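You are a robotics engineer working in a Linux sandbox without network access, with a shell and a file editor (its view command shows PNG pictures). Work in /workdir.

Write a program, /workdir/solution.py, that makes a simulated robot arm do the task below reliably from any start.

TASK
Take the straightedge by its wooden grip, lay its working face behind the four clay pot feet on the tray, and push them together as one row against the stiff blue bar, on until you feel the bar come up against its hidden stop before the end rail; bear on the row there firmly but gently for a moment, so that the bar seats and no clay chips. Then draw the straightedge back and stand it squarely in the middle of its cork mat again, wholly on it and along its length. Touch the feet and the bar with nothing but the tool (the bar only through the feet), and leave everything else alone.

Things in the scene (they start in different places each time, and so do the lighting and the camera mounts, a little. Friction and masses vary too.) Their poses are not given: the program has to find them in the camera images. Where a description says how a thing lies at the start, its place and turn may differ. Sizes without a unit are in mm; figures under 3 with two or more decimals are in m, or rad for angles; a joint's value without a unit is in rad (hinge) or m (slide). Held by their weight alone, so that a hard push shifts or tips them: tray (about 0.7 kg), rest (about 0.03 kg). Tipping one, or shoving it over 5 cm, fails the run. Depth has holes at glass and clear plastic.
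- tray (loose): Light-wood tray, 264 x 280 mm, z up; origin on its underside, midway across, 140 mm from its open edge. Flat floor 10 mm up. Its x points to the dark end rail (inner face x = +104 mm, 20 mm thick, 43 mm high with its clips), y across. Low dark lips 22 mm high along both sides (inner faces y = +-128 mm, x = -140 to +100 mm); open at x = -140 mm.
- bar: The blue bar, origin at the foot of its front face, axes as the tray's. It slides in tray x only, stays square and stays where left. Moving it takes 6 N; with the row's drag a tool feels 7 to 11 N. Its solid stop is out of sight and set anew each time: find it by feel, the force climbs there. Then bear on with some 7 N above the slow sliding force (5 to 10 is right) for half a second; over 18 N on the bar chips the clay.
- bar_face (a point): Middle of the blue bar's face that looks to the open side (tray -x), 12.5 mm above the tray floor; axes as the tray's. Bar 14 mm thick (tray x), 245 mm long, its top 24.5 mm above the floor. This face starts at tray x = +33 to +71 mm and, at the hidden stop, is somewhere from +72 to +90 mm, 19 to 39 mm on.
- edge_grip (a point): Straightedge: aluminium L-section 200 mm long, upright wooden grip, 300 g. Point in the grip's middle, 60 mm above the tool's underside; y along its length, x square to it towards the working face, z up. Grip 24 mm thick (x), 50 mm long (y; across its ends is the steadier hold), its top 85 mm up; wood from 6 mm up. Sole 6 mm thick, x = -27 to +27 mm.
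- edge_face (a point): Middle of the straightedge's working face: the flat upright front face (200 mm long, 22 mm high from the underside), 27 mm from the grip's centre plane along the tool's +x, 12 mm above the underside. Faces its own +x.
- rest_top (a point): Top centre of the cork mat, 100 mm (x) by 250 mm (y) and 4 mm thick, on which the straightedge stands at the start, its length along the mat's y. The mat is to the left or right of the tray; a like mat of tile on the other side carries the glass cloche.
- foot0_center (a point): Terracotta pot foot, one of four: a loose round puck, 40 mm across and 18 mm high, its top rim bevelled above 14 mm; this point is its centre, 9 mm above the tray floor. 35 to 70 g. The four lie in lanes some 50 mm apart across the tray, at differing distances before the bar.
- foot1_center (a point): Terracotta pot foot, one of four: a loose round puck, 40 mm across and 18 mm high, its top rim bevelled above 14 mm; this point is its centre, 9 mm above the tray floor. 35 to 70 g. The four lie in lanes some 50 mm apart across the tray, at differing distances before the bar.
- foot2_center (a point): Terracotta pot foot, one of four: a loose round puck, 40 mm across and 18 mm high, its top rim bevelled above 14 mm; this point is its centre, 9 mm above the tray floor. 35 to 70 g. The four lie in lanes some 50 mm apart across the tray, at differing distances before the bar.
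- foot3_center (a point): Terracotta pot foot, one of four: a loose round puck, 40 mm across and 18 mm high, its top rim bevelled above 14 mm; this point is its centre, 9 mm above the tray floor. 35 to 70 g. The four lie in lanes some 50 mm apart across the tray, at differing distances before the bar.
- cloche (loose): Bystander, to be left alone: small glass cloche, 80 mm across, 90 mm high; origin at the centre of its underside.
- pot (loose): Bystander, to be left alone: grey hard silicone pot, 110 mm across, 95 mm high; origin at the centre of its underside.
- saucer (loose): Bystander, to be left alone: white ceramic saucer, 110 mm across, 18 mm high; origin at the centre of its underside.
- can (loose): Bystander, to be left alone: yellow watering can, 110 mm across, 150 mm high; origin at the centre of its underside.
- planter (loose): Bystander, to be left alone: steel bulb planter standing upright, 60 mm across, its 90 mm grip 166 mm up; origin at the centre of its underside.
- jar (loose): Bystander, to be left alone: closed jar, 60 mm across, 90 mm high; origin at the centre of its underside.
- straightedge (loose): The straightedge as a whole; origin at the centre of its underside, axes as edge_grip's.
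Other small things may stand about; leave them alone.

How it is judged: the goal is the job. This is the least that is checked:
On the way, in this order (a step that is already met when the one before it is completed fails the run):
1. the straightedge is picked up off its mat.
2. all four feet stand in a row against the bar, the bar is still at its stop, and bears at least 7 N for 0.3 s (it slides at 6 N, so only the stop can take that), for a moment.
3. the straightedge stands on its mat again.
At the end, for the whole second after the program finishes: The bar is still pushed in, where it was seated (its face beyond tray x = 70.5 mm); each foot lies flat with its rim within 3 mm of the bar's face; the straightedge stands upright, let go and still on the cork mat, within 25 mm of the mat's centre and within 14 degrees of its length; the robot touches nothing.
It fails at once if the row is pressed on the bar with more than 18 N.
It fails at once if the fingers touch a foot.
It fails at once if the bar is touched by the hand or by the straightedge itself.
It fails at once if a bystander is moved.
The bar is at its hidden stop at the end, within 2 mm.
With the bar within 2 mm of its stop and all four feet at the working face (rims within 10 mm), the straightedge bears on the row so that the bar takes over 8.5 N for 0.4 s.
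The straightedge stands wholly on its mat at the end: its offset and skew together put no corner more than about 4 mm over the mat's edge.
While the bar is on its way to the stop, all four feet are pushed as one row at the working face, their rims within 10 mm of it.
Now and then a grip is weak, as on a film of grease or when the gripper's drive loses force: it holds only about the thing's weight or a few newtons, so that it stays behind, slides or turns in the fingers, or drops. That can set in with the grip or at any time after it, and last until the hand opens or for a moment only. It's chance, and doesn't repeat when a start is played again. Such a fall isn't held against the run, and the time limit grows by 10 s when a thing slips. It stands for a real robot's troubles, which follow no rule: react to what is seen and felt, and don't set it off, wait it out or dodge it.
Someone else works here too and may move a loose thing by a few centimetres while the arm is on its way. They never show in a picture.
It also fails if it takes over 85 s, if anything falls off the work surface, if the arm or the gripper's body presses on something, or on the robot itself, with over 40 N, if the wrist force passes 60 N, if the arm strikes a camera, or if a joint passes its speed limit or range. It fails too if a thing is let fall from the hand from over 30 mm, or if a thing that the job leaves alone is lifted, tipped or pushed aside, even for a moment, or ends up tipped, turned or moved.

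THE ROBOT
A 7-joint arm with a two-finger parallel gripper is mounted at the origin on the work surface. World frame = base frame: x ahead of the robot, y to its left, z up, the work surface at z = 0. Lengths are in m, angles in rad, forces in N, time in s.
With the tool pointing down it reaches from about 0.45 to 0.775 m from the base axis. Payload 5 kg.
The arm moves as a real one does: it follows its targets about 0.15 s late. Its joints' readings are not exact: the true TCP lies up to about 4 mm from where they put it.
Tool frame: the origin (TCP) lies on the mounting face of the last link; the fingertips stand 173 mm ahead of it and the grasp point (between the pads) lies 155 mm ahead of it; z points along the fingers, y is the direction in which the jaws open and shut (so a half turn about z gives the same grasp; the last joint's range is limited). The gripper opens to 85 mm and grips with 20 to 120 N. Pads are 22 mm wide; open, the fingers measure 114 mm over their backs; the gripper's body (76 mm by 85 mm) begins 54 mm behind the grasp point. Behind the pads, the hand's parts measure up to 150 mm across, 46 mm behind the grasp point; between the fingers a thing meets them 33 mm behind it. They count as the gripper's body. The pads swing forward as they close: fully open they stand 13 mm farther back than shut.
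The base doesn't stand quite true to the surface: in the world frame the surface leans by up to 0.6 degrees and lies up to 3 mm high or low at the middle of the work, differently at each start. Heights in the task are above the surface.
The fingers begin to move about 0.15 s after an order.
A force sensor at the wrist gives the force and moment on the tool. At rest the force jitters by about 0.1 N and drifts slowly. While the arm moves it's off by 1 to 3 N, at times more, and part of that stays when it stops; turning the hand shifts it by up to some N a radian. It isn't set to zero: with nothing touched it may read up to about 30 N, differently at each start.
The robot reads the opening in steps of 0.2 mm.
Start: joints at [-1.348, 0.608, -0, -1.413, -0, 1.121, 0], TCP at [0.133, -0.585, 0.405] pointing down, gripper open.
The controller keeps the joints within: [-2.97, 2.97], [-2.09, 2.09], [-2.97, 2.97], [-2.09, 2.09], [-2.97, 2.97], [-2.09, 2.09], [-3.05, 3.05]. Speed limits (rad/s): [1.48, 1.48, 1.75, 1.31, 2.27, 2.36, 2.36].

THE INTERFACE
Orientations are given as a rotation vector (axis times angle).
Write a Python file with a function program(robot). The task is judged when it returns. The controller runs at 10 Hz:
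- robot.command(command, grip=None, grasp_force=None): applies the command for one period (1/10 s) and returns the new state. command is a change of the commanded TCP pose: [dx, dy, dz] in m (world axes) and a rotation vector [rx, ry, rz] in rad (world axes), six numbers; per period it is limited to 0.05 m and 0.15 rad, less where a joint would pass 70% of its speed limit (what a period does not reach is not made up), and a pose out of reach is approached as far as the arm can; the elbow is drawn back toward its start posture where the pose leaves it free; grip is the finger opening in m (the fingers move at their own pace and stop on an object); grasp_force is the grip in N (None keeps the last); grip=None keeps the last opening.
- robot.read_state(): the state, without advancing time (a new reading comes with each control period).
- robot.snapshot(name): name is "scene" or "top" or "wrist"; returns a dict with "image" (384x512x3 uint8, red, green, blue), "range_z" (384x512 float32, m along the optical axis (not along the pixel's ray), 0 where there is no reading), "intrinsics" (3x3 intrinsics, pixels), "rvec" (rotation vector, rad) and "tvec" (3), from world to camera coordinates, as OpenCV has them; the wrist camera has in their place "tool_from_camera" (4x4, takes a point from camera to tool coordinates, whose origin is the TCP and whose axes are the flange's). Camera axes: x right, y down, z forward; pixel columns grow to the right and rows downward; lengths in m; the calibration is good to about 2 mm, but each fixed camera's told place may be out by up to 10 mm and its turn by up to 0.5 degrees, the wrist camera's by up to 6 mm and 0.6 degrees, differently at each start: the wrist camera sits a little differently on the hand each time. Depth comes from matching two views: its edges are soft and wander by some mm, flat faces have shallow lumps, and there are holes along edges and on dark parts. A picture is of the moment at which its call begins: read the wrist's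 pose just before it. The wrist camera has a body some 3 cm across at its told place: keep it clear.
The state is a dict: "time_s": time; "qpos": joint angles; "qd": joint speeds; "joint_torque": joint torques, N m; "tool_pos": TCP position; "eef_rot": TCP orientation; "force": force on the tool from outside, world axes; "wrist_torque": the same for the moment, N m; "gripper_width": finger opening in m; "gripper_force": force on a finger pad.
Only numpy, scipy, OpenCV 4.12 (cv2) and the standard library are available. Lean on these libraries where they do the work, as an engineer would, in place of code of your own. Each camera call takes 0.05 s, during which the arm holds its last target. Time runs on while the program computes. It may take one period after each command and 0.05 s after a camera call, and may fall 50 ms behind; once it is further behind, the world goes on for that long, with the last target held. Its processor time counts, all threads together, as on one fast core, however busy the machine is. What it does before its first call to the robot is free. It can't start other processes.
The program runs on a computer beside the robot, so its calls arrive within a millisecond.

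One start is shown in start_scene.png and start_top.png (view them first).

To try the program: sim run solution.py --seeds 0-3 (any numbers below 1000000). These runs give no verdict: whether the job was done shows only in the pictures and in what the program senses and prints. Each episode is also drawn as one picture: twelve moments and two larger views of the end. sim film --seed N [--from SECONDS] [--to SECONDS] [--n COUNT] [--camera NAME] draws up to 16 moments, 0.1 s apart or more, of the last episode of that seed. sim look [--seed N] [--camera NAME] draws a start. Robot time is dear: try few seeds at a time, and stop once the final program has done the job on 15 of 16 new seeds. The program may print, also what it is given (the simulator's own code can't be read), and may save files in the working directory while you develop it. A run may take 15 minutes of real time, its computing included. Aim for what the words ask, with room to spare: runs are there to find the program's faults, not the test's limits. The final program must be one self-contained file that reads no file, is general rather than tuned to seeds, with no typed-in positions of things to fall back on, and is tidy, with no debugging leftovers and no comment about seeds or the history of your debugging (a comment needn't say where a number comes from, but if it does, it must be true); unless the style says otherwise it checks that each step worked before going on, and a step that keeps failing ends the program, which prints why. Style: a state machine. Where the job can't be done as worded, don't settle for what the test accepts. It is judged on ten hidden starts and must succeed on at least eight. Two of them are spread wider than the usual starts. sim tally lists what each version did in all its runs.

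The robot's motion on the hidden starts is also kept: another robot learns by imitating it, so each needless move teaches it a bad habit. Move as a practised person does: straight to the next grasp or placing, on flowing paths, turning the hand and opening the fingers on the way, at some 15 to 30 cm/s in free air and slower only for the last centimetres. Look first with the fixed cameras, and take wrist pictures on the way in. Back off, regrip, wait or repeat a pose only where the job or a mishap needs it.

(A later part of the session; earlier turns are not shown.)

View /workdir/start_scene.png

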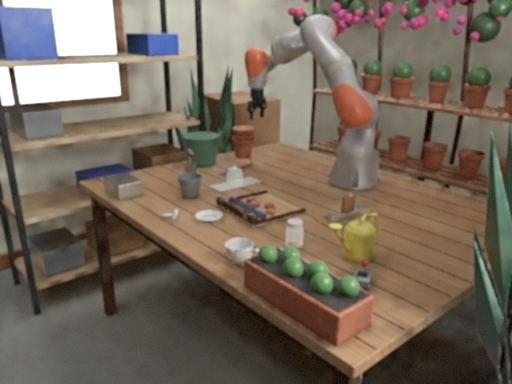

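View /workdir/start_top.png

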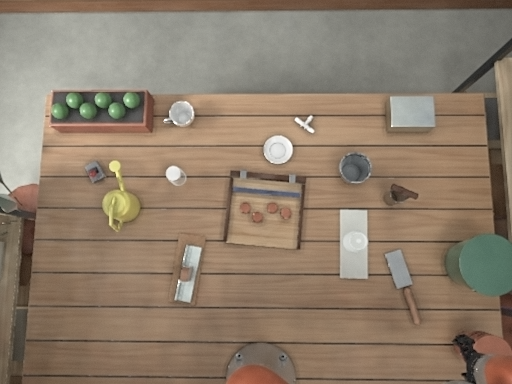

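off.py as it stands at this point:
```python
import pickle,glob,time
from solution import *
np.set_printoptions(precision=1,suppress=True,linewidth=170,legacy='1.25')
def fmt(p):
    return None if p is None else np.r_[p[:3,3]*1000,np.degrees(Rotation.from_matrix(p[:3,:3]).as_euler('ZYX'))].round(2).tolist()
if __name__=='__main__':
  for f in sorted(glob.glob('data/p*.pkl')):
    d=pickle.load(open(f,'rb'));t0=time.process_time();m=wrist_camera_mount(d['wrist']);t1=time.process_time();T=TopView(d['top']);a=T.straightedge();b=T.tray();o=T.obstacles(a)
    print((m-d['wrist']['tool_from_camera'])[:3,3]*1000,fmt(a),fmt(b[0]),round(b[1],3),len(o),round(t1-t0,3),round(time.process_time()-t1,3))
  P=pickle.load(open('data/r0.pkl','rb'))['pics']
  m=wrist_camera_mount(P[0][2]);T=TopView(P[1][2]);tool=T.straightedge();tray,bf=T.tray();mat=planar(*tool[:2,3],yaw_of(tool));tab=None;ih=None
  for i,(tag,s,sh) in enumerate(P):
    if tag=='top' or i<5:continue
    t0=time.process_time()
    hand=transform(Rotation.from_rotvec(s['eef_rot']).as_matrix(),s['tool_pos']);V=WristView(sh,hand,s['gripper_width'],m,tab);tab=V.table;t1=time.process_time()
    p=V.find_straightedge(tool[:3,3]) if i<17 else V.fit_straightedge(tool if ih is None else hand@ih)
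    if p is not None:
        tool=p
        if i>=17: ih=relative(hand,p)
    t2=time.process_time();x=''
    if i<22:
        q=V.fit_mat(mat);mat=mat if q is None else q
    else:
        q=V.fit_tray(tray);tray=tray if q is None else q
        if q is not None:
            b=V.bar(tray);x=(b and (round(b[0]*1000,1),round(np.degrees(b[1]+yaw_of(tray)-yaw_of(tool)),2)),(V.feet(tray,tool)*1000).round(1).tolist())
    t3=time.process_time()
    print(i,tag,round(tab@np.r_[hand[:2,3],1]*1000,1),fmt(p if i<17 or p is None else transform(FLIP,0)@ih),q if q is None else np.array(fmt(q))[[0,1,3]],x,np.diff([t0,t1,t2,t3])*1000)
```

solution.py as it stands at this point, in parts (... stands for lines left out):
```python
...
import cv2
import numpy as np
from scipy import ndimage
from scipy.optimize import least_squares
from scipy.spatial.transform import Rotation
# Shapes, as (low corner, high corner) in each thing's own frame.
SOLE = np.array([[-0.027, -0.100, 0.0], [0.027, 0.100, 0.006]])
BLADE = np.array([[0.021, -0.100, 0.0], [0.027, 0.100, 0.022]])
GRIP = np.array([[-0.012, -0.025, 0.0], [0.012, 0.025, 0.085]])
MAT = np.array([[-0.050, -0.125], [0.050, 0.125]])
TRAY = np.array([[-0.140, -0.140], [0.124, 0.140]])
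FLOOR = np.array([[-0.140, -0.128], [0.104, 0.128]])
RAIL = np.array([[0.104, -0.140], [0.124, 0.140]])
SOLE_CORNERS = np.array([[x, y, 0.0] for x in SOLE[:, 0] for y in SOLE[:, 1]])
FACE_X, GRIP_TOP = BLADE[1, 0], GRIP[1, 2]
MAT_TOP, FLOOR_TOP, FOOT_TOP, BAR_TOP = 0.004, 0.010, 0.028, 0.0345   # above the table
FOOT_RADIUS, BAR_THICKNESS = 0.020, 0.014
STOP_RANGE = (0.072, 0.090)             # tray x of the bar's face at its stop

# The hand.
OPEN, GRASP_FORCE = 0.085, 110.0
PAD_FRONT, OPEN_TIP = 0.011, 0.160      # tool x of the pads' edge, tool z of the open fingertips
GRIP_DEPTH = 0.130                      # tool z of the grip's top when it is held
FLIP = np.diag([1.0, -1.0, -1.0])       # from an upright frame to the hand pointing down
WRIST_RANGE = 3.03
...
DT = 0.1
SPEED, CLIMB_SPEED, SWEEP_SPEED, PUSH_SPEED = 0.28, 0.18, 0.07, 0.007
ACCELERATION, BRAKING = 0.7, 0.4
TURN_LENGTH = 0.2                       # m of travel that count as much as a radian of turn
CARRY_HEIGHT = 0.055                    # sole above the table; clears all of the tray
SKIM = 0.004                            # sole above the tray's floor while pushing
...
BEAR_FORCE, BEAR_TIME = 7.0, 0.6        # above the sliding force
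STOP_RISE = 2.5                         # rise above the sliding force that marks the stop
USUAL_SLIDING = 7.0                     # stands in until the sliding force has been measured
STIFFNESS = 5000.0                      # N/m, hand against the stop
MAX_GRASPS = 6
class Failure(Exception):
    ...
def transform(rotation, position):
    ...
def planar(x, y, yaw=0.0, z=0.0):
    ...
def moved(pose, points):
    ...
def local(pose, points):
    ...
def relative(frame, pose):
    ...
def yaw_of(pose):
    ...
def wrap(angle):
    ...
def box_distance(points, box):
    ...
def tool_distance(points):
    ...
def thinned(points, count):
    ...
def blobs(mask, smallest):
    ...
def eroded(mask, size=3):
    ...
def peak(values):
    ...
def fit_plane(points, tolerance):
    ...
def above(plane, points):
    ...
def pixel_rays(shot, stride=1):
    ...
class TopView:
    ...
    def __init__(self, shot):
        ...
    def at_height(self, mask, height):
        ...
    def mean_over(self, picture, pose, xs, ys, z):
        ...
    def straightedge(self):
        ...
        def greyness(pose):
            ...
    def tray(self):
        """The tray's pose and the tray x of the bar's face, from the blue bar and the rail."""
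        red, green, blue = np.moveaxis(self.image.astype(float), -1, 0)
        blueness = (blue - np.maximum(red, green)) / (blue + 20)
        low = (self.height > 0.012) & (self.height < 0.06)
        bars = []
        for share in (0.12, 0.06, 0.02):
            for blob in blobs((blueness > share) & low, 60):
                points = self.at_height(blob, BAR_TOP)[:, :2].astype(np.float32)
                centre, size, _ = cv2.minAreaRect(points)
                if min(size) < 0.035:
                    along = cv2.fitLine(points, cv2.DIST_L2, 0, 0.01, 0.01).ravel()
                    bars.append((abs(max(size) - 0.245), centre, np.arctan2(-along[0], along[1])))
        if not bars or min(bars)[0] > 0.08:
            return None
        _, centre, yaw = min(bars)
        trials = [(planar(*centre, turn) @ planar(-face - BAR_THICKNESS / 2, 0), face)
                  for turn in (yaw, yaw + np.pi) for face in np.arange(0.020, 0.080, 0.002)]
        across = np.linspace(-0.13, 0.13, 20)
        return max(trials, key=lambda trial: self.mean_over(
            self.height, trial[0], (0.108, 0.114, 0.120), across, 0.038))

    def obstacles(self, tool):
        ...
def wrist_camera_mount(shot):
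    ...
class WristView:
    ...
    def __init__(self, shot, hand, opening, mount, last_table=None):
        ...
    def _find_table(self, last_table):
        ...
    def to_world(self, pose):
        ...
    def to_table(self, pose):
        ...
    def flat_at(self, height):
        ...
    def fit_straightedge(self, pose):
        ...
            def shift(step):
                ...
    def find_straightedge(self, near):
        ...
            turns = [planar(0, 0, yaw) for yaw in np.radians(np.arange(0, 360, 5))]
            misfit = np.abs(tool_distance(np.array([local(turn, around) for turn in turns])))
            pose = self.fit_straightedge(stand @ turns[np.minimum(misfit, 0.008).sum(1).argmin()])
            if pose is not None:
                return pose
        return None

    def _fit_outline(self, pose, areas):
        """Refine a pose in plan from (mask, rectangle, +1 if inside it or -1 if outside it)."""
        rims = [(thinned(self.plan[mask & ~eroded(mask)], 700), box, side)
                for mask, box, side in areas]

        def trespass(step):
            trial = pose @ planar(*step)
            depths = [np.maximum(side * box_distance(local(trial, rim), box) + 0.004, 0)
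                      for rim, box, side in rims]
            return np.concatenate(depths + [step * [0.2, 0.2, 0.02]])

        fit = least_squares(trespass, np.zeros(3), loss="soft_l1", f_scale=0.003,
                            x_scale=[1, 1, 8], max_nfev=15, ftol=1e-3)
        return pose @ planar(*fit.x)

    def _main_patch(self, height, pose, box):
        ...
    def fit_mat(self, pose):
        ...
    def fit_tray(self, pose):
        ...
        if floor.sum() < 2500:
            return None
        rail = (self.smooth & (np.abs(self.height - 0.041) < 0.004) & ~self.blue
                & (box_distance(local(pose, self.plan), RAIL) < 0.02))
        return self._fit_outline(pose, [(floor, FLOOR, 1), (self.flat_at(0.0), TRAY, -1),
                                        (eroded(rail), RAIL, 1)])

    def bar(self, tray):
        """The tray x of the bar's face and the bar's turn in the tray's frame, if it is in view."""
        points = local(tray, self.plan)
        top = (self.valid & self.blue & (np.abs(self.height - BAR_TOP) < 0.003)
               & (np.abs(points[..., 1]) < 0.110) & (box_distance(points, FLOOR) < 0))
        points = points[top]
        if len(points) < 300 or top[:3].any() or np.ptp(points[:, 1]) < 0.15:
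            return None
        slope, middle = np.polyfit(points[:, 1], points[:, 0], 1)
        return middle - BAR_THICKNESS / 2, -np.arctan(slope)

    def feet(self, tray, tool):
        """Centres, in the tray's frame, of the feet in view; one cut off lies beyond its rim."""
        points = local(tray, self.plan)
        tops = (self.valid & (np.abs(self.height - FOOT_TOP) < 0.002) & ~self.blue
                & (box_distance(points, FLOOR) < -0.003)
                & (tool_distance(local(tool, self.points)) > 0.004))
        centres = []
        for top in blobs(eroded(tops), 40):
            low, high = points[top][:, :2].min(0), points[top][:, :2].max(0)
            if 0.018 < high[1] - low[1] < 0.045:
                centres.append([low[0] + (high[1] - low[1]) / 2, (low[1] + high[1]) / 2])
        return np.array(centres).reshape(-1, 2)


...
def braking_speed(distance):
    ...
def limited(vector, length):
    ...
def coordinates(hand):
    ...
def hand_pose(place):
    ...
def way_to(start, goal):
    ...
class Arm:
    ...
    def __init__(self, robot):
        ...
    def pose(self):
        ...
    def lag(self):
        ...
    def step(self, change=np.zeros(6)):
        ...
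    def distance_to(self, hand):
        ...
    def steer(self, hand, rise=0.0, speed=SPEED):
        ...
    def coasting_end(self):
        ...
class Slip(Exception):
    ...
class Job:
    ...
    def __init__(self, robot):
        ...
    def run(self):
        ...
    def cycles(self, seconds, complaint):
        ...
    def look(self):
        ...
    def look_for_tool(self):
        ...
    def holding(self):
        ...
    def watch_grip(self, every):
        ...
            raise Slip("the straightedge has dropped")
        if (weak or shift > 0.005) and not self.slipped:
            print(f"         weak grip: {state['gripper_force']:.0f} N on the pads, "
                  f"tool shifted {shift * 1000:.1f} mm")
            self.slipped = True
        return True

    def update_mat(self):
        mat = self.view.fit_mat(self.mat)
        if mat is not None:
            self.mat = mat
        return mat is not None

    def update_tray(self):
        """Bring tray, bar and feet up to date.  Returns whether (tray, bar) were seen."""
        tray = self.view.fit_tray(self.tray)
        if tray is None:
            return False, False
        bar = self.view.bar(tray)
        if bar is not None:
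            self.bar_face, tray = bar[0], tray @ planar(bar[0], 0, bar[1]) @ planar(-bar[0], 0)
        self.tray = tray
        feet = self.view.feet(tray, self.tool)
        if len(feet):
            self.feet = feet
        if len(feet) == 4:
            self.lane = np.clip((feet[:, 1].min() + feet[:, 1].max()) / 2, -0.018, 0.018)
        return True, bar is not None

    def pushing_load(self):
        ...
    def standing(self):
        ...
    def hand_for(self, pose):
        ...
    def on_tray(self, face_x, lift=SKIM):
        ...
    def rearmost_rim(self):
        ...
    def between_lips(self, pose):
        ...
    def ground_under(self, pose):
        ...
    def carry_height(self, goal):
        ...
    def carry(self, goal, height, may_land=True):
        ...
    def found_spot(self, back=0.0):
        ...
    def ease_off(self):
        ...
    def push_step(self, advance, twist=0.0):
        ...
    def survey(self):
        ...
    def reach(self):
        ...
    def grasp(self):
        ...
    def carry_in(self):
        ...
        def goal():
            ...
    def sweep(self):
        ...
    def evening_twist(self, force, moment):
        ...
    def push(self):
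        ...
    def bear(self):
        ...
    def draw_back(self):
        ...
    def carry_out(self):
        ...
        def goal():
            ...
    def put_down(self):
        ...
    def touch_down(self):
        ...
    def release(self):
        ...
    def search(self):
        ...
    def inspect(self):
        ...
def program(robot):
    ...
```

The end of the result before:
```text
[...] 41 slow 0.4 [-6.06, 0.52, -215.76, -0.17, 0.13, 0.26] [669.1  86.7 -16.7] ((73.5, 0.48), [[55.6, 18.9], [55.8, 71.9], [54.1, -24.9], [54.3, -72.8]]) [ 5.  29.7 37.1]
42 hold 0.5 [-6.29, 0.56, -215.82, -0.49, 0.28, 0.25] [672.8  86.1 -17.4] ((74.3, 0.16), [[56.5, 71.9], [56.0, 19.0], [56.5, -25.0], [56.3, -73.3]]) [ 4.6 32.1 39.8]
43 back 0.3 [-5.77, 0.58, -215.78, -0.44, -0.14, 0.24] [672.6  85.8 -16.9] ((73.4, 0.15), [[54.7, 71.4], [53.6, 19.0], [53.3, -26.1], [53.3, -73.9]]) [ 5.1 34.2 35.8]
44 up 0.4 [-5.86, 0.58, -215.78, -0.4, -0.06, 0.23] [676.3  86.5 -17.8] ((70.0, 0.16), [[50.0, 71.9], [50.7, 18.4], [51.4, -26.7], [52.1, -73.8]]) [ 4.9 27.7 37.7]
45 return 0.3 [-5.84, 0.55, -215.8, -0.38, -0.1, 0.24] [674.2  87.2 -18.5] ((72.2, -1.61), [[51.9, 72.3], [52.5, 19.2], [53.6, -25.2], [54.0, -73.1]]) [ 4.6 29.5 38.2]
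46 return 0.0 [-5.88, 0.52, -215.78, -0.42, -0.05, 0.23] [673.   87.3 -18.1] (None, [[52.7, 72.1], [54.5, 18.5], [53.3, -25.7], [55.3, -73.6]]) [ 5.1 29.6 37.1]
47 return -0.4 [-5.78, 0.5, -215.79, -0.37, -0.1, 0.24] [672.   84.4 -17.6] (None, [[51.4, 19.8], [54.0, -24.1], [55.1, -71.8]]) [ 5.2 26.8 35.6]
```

```bash
cd /workdir; python3 - <<'E'
import re
s=open('solution.py').read()
s=s.replace('''RAIL = np.array([[0.104, -0.140], [0.124, 0.140]])
''','''RAIL = np.array([[0.104, -0.140], [0.124, 0.140]])
LIP = np.array([[-0.140, 0.128], [0.104, 0.140]])      # and its mirror image
''')
s=s.replace('''MAT_TOP, FLOOR_TOP, FOOT_TOP, BAR_TOP = 0.004, 0.010, 0.028, 0.0345   # above the table
''','''MAT_TOP, FLOOR_TOP, LIP_TOP = 0.004, 0.010, 0.022      # heights above the table
FOOT_TOP, BAR_TOP, RAIL_TOP = 0.028, 0.0345, 0.040
''')
a=s.index('    def _fit_outline');b=s.index('    def bar(self')
s=s[:a]+'''    def leave_out(self, tool):
        """Keep the straightedge's own points out of all that is measured from here on."""
        points = local(tool, self.points)
        self.valid &= (box_distance(points, SOLE[:, :2]) > 0.002) | (points[..., 2] < 0.002)

    def _fit_outline(self, pose, areas):
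        """Refine a pose in plan from (mask, rectangle, +1 if inside it or -1 if outside it).

        The thing is taken to be symmetric in y.
        """
        rims = []
        for mask, box, side in areas:
            rim = self.plan[mask & ~eroded(mask)]
            rim = rim[side * box_distance(local(pose, rim), box) > -0.06]
            rims.append((thinned(rim, 600), box, side))

        def trespass(step):
            trial, depths = pose @ planar(*step), []
            for rim, box, side in rims:
                points = local(trial, rim)
                points[:, 1] = np.abs(points[:, 1])
                depths.append(np.maximum(side * box_distance(points, box) + 0.004, 0))
            return np.concatenate(depths + [step * [0.5, 0.5, 0.05]])

        fit = least_squares(trespass, np.zeros(3), loss="soft_l1", f_scale=0.003,
                            x_scale=[1, 1, 8], max_nfev=15, ftol=1e-3)
        return pose @ planar(*fit.x)

    def _patches(self, height, pose, box, depth):
        """The flat patches at a height that reach `depth` into the place where a thing was."""
        expected = box_distance(local(pose, self.plan), box)
        patches = [patch for patch in blobs(self.flat_at(height) & (expected < 0.08), 60)
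                   if expected[patch].min() < -depth]
        return np.any(patches, axis=0) if patches else np.zeros_like(self.valid)

    def fit_mat(self, pose):
        cork = self._patches(MAT_TOP, pose, MAT, 0.005)
        if cork.sum() < 400:
            return None
        return self._fit_outline(pose, [(cork, MAT, 1), (self.flat_at(0.0), MAT, -1)])

    def fit_tray(self, pose):
        floor = self._patches(FLOOR_TOP, pose, FLOOR, 0.02)
        if floor.sum() < 2500:
            return None
        lips = self._patches(LIP_TOP, pose, TRAY, -0.04)
        rail = self._patches(RAIL_TOP, pose, RAIL, -0.04)
        return self._fit_outline(pose, [(floor, FLOOR + [[0, 0], [0.02, 0]], 1), (lips, LIP, 1),
                                        (rail, RAIL, 1), (self.flat_at(0.0), TRAY, -1)])

'''+s[b:]
s=s.replace('def feet(self, tray, tool):','def feet(self, tray):').replace('''                & (box_distance(points, FLOOR) < -0.003)
                & (tool_distance(local(tool, self.points)) > 0.004))''','''                & (box_distance(points, FLOOR) < -0.003))''').replace('self.view.feet(tray, self.tool)','self.view.feet(tray)')
s=s.replace('''    def update_mat(self):
''','''    def update_mat(self):
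        self.view.leave_out(self.tool)
''').replace('''were seen."""
''','''were seen."""
        self.view.leave_out(self.tool)
''')
s=s.replace("across, 0.038))","across, RAIL_TOP))")
open('solution.py','w').write(s)
s=open('off.py').read().replace("V.feet(tray,tool)","V.feet(tray)").replace("x=''","x='';V.leave_out(tool)").replace("sorted(glob.glob('data/p*.pkl'))","[]")
s+='''    if i in(27,33,42):
        im=np.zeros(V.valid.shape+(3,),'uint8')
        for h,c in((0,(90,90,90)),(.01,(0,200,0)),(.022,(0,0,255)),(.028,(0,255,255)),(.0345,(255,0,0)),(.04,(255,0,255))): im[V.flat_at(h)]=c
        ims=(ims if i>27 else [])+[im];cv2.imwrite('v.png',cv2.resize(np.hstack(ims),None,fx=2,fy=2,interpolation=0))
    if i==42: print(np.histogram(V.height[V.valid]*1000,np.arange(30,47)))
'''
open('off.py','w').write(s)
E
OMP_NUM_THREADS=1 OPENBLAS_NUM_THREADS=1 python3 off.py | tail -25
```

View /workdir/v.png

```text
23 carry -1.9 [-5.79, 0.58, -215.75, -0.43, -0.06, 0.25] None  [ 5.5 32.   9.1]
24 carry -1.4 [-5.75, 0.6, -215.76, -0.41, -0.09, 0.25] None  [ 5.  28.   8.6]
25 carry -1.0 [-5.77, 0.52, -215.77, -0.37, -0.09, 0.24] [667.9  86.2 -16.7] (None, []) [ 5.2 30.  39.7]
26 carry -0.5 [-5.84, 0.57, -215.76, -0.36, -0.06, 0.25] [667.4  86.8 -16.6] (None, [[-28.5, 20.8], [1.6, -27.9], [-14.0, -74.7]]) [ 5.1 30.1 35.1]
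27 carry -0.0 [-5.83, 0.68, -215.78, -0.44, -0.1, 0.27] [666.4  87.9 -17.7] (None, [[7.4, -24.5], [-30.8, 72.4], [-26.2, 21.6], [-11.3, -74.4]]) [ 5.1 28.  38.5]
28 carry 0.2 [-5.86, 0.55, -215.78, -0.38, -0.07, 0.26] [666.4  87.8 -16.6] (None, [[6.4, -24.1], [-12.3, -74.2], [-26.2, 22.6], [-29.7, 73.8]]) [ 5.9 29.1 40.4]
29 carrystill 0.3 [-5.81, 0.57, -215.75, -0.43, -0.06, 0.24] [666.4  87.9 -16.7] (None, [[6.6, -23.7], [-12.0, -73.9], [-26.3, 23.0], [-30.9, 74.0]]) [ 5.4 31.7 37. ]
31 lower 0.2 [-5.79, 0.53, -215.76, -0.41, -0.14, 0.23] [666.3  87.7 -16.8] (None, [[5.5, -24.1], [-11.9, -74.1], [-25.3, 22.9], [-30.1, 74.1]]) [ 4.9 27.6 38. ]
32 lower 0.3 [-5.78, 0.62, -215.78, -0.46, -0.15, 0.26] [666.4  87.8 -16.4] (None, [[7.0, -24.5], [-12.9, -74.0], [-26.2, 21.9], [-29.3, 73.1]]) [ 5.2 32.3 37. ]
33 lowerstill 0.3 [-5.83, 0.54, -215.76, -0.37, -0.06, 0.25] [666.6  87.9 -16.3] (None, [[6.6, -24.8], [-13.6, -73.8], [-26.5, 22.2], [-30.0, 73.7]]) [ 5.8 32.2 38.3]
34 push 0.3 [-5.82, 0.54, -215.78, -0.45, -0.07, 0.23] [666.2  87.9 -16.4] (None, [[7.0, -24.7], [-12.0, -74.0], [-24.8, 21.6], [-29.8, 73.5]]) [ 5.7 30.6 34.9]
35 push 0.4 [-5.75, 0.51, -215.79, -0.41, -0.08, 0.2] [666.2  87.7 -16.4] (None, [[6.4, -24.1], [-11.8, -73.7], [-25.8, 22.6], [-29.3, 73.8]]) [ 5.  29.2 34.9]
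36 push 0.4 [-5.86, 0.55, -215.76, -0.45, -0.07, 0.21] [666.1  87.4 -16.8] ((51.0, 0.86), [[6.8, -23.7], [-10.0, -73.7], [-14.6, 72.6], [-15.1, 22.1]]) [ 5.  29.1 35. ]
37 push 0.4 [-5.87, 0.59, -215.78, -0.37, -0.06, 0.21] [666.1  87.5 -16.7] ((51.2, 0.69), [[8.0, -23.9], [5.2, 72.5], [4.8, 20.9], [2.8, -73.0]]) [ 4.8 28.9 34.6]
38 push 0.4 [-5.79, 0.47, -215.79, -0.35, -0.09, 0.22] [666.2  87.9 -16.4] ((51.5, 0.75), [[26.2, 72.1], [23.6, 19.1], [22.8, -25.6], [22.4, -73.1]]) [ 4.9 28.9 36.4]
39 slow 0.4 [-6.1, 0.55, -215.8, -0.27, 0.15, 0.24] [666.4  87.7 -16.7] ((62.4, 0.63), [[42.1, 18.8], [42.1, -25.5], [43.8, 72.1], [41.6, -72.7]]) [ 6.  30.4 34.5]
40 slow 0.4 [-6.09, 0.56, -215.79, -0.2, 0.11, 0.26] [668.5  87.1 -16.7] ((67.2, 0.56), [[47.4, 19.1], [46.4, -25.0], [47.6, 72.0], [46.7, -73.2]]) [ 4.5 28.  40.9]
41 slow 0.4 [-6.06, 0.52, -215.76, -0.17, 0.13, 0.26] [668.6  86.9 -16.8] ((74.0, 0.48), [[54.8, 18.9], [55.0, 71.9], [53.5, -24.9], [53.5, -72.8]]) [ 5.3 31.  38.8]
42 hold 0.5 [-6.29, 0.56, -215.82, -0.49, 0.28, 0.25] [672.2  86.3 -17.3] ((74.8, 0.16), [[56.0, 71.8], [55.2, 18.9], [54.5, -25.1], [54.2, -73.3]]) [ 5.5 31.2 37.2]
(array([ 110,   84,  141,  396, 2607,  184,   52,   87,  179, 2535, 1909,  102, 1005,  669,    1,    0]), array([30, 31, 32, 33, 34, 35, 36, 37, 38, 39, 40, 41, 42, 43, 44, 45, 46]))
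43 back 0.3 [-5.77, 0.58, -215.78, -0.44, -0.14, 0.24] [672.2  86.1 -17.2] ((73.9, 0.15), [[54.9, 71.6], [54.1, 19.2], [54.0, -25.9], [54.2, -73.8]]) [ 5.  32.7 34.7]
44 up 0.4 [-5.86, 0.58, -215.78, -0.4, -0.06, 0.23] [672.4  86.9 -17.6] ((73.8, 0.17), [[54.1, 72.5], [54.6, 19.0], [55.1, -26.1], [55.7, -73.2]]) [ 5.4 25.6 36.9]
45 return 0.3 [-5.84, 0.55, -215.8, -0.38, -0.1, 0.24] [669.3  87.5 -17.1] ((77.0, -1.62), [[58.7, 72.3], [57.9, 19.2], [57.9, -25.3], [57.0, -73.1]]) [ 4.6 27.8 39.5]
46 return 0.0 [-5.88, 0.52, -215.78, -0.42, -0.05, 0.23] [669.9  87.2 -17.3] (None, [[56.7, 72.3], [57.7, 18.7], [55.9, -25.4], [57.2, -73.3]]) [ 5.3 28.8 34.2]
47 return -0.4 [-5.78, 0.5, -215.79, -0.37, -0.1, 0.24] [670.6  86.7 -17.3] (None, [[53.6, 17.8], [55.9, -26.1], [56.8, -73.9]]) [ 4.8 28.4 36.2]
```

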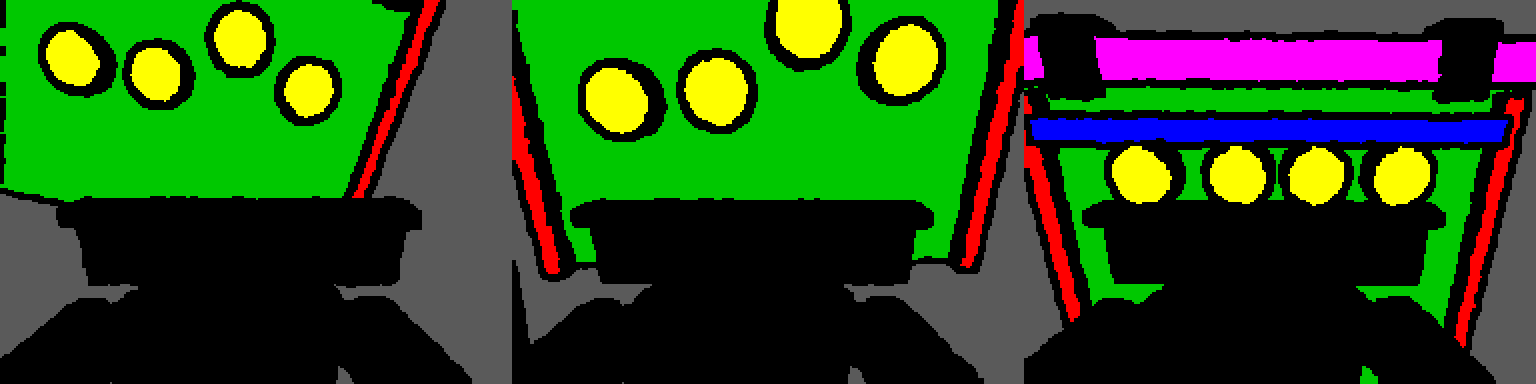

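```bash
cd /workdir; sed -i 's/x_scale=\[1, 1, 8\], max_nfev=15, ftol=1e-3/x_scale=[1, 1, 8], max_nfev=15, ftol=1e-5/' solution.py
cat > wrap.txt <<'E'


# ---- dev recorder
import pickle as _pk, time as _tm, traceback as _tb
class _Rec:
    def __init__(s, r): s.r, s.log, s.pics, s.job, s.n, s.fired = r, [], [], None, {}, 0
    def read_state(s): return s.r.read_state()
    def where(s):
        import sys
        f = sys._getframe()
        while f.f_back and f.f_back.f_code.co_name != 'run': f = f.f_back
        return f.f_code.co_name
    def command(s, c, grip=None, grasp_force=None):
        w = s.where(); s.n[w] = s.n.get(w, 0) + 1
        for (st, k, dur, g) in FAULT:
            if w == st and s.n[w] == k: s.fired, s.g = dur, g; print('FAULT', st)
        if s.fired > 0 and grip == 0.0: s.fired -= 1; grip = s.g
        elif grip: s.fired = 0
        st = s.r.command(c, grip=grip, grasp_force=grasp_force); j = s.job
        s.log.append((w, np.array(c), st, dict(tray=j.tray, tool=j.tool, ih=j.in_hand, mat=j.mat, bar=j.bar_face, tare=j.tare, feet=j.feet, target=j.arm.target)))
        return st
    def snapshot(s, n):
        st = s.r.read_state(); p = s.r.snapshot(n); s.pics.append((s.where(), st, p)); return p
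def program(robot):
    r = _Rec(robot); r.job = Job(r)
    try:
        r.job.run(); print('done')
    except Failure as f: print('stopped:', f)
    except Exception: print(_tb.format_exc())
    name = 'data/run%d' % (int(_tm.time() * 1000) % 10**8); print(name, 't=%.1f' % robot.read_state()['time_s'])
    _pk.dump(r.log, open(name + '.log', 'wb'))
    for i in range(0, len(r.pics), 40): _pk.dump(r.pics[i:i + 40], open(name + '.pic%02d' % (i // 40), 'wb'))
E
cat > dev.sh <<'E'
#!/bin/bash
(cat solution.py; echo "FAULT=${2:-[]}"; cat wrap.txt) > dev.py; sim run dev.py --seeds $1
E
chmod +x dev.sh; df -h . | tail -1; ./dev.sh 0-1
```

```text
/dev/vda        252G  1.9G   80G   3% /
seed 0: ran (22.67 s, 0.07 s of it while the program computed)
  peaks (forces smoothed over 0.04 s; joint_speed as a share of its limit): {'wrist_N': 15.56, 'joint_speed': 0.49}
  printed:
      0.0 s  survey
      0.0 s  reach
      4.0 s  grasp
      4.5 s  carry_in
      8.0 s  sweep
      9.4 s  push
     14.6 s  bear
    DBG bear 12.1 4.5 -0.03
    DBG bear 13.5 5.8 -0.00
    DBG bear 13.5 5.9 0.00
    DBG bear 13.8 6.2 -0.00
    DBG bear 13.7 6.1 0.01
    DBG bear 14.0 6.3 -0.01
    DBG bear 13.7 6.1 -0.00
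    DBG bear 13.6 6.0 0.03
             slid at 7.6 N, bore 13.6 N; bar at 74.7 mm, gaps [-0.2 -1.   0.1  0.4] mm
     15.3 s  draw_back
     15.9 s  carry_out
     19.4 s  touch_down
     20.2 s  release
     20.6 s  inspect
             0.2 mm off the mat's centre, skew 0.0 deg, corners 22.8 mm inside
    done
    data/run16538049 t=21.3
seed 1: ran (22.15 s)
  peaks (forces smoothed over 0.04 s; joint_speed as a share of its limit): {'wrist_N': 18.81, 'joint_speed': 0.49}
  printed:
      0.0 s  survey
      0.0 s  reach
      4.2 s  grasp
      4.7 s  carry_in
      7.2 s  sweep
      8.8 s  push
     14.6 s  bear
    DBG bear 11.0 3.1 0.02
    DBG bear 15.8 7.9 -0.02
    DBG bear 17.8 9.9 -0.00
    DBG bear 17.7 9.7 0.01
    DBG bear 16.5 8.5 0.01
    DBG bear 14.6 6.7 -0.00
    DBG bear 14.3 6.4 -0.02
    DBG bear 13.8 5.9 -0.01
    DBG bear 14.4 6.4 -0.01
    DBG bear 15.2 7.3 -0.01
    DBG bear 15.7 7.8 -0.00
    DBG bear 15.3 7.4 0.00
             slid at 7.9 N, bore 15.3 N; bar at 77.6 mm, gaps [-0.8 -1.1 -1.1 -0.8] mm
     15.8 s  draw_back
     16.4 s  carry_out
     19.0 s  touch_down
     19.8 s  release
     20.1 s  inspect
             0.3 mm off the mat's centre, skew -0.2 deg, corners 22.5 mm inside
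    done
    data/run16539204 t=20.9
seed 0 drawn, picture: /workdir/pics/film_15_0.png
seed 1 drawn, picture: /workdir/pics/film_15_1.png
2 run
```

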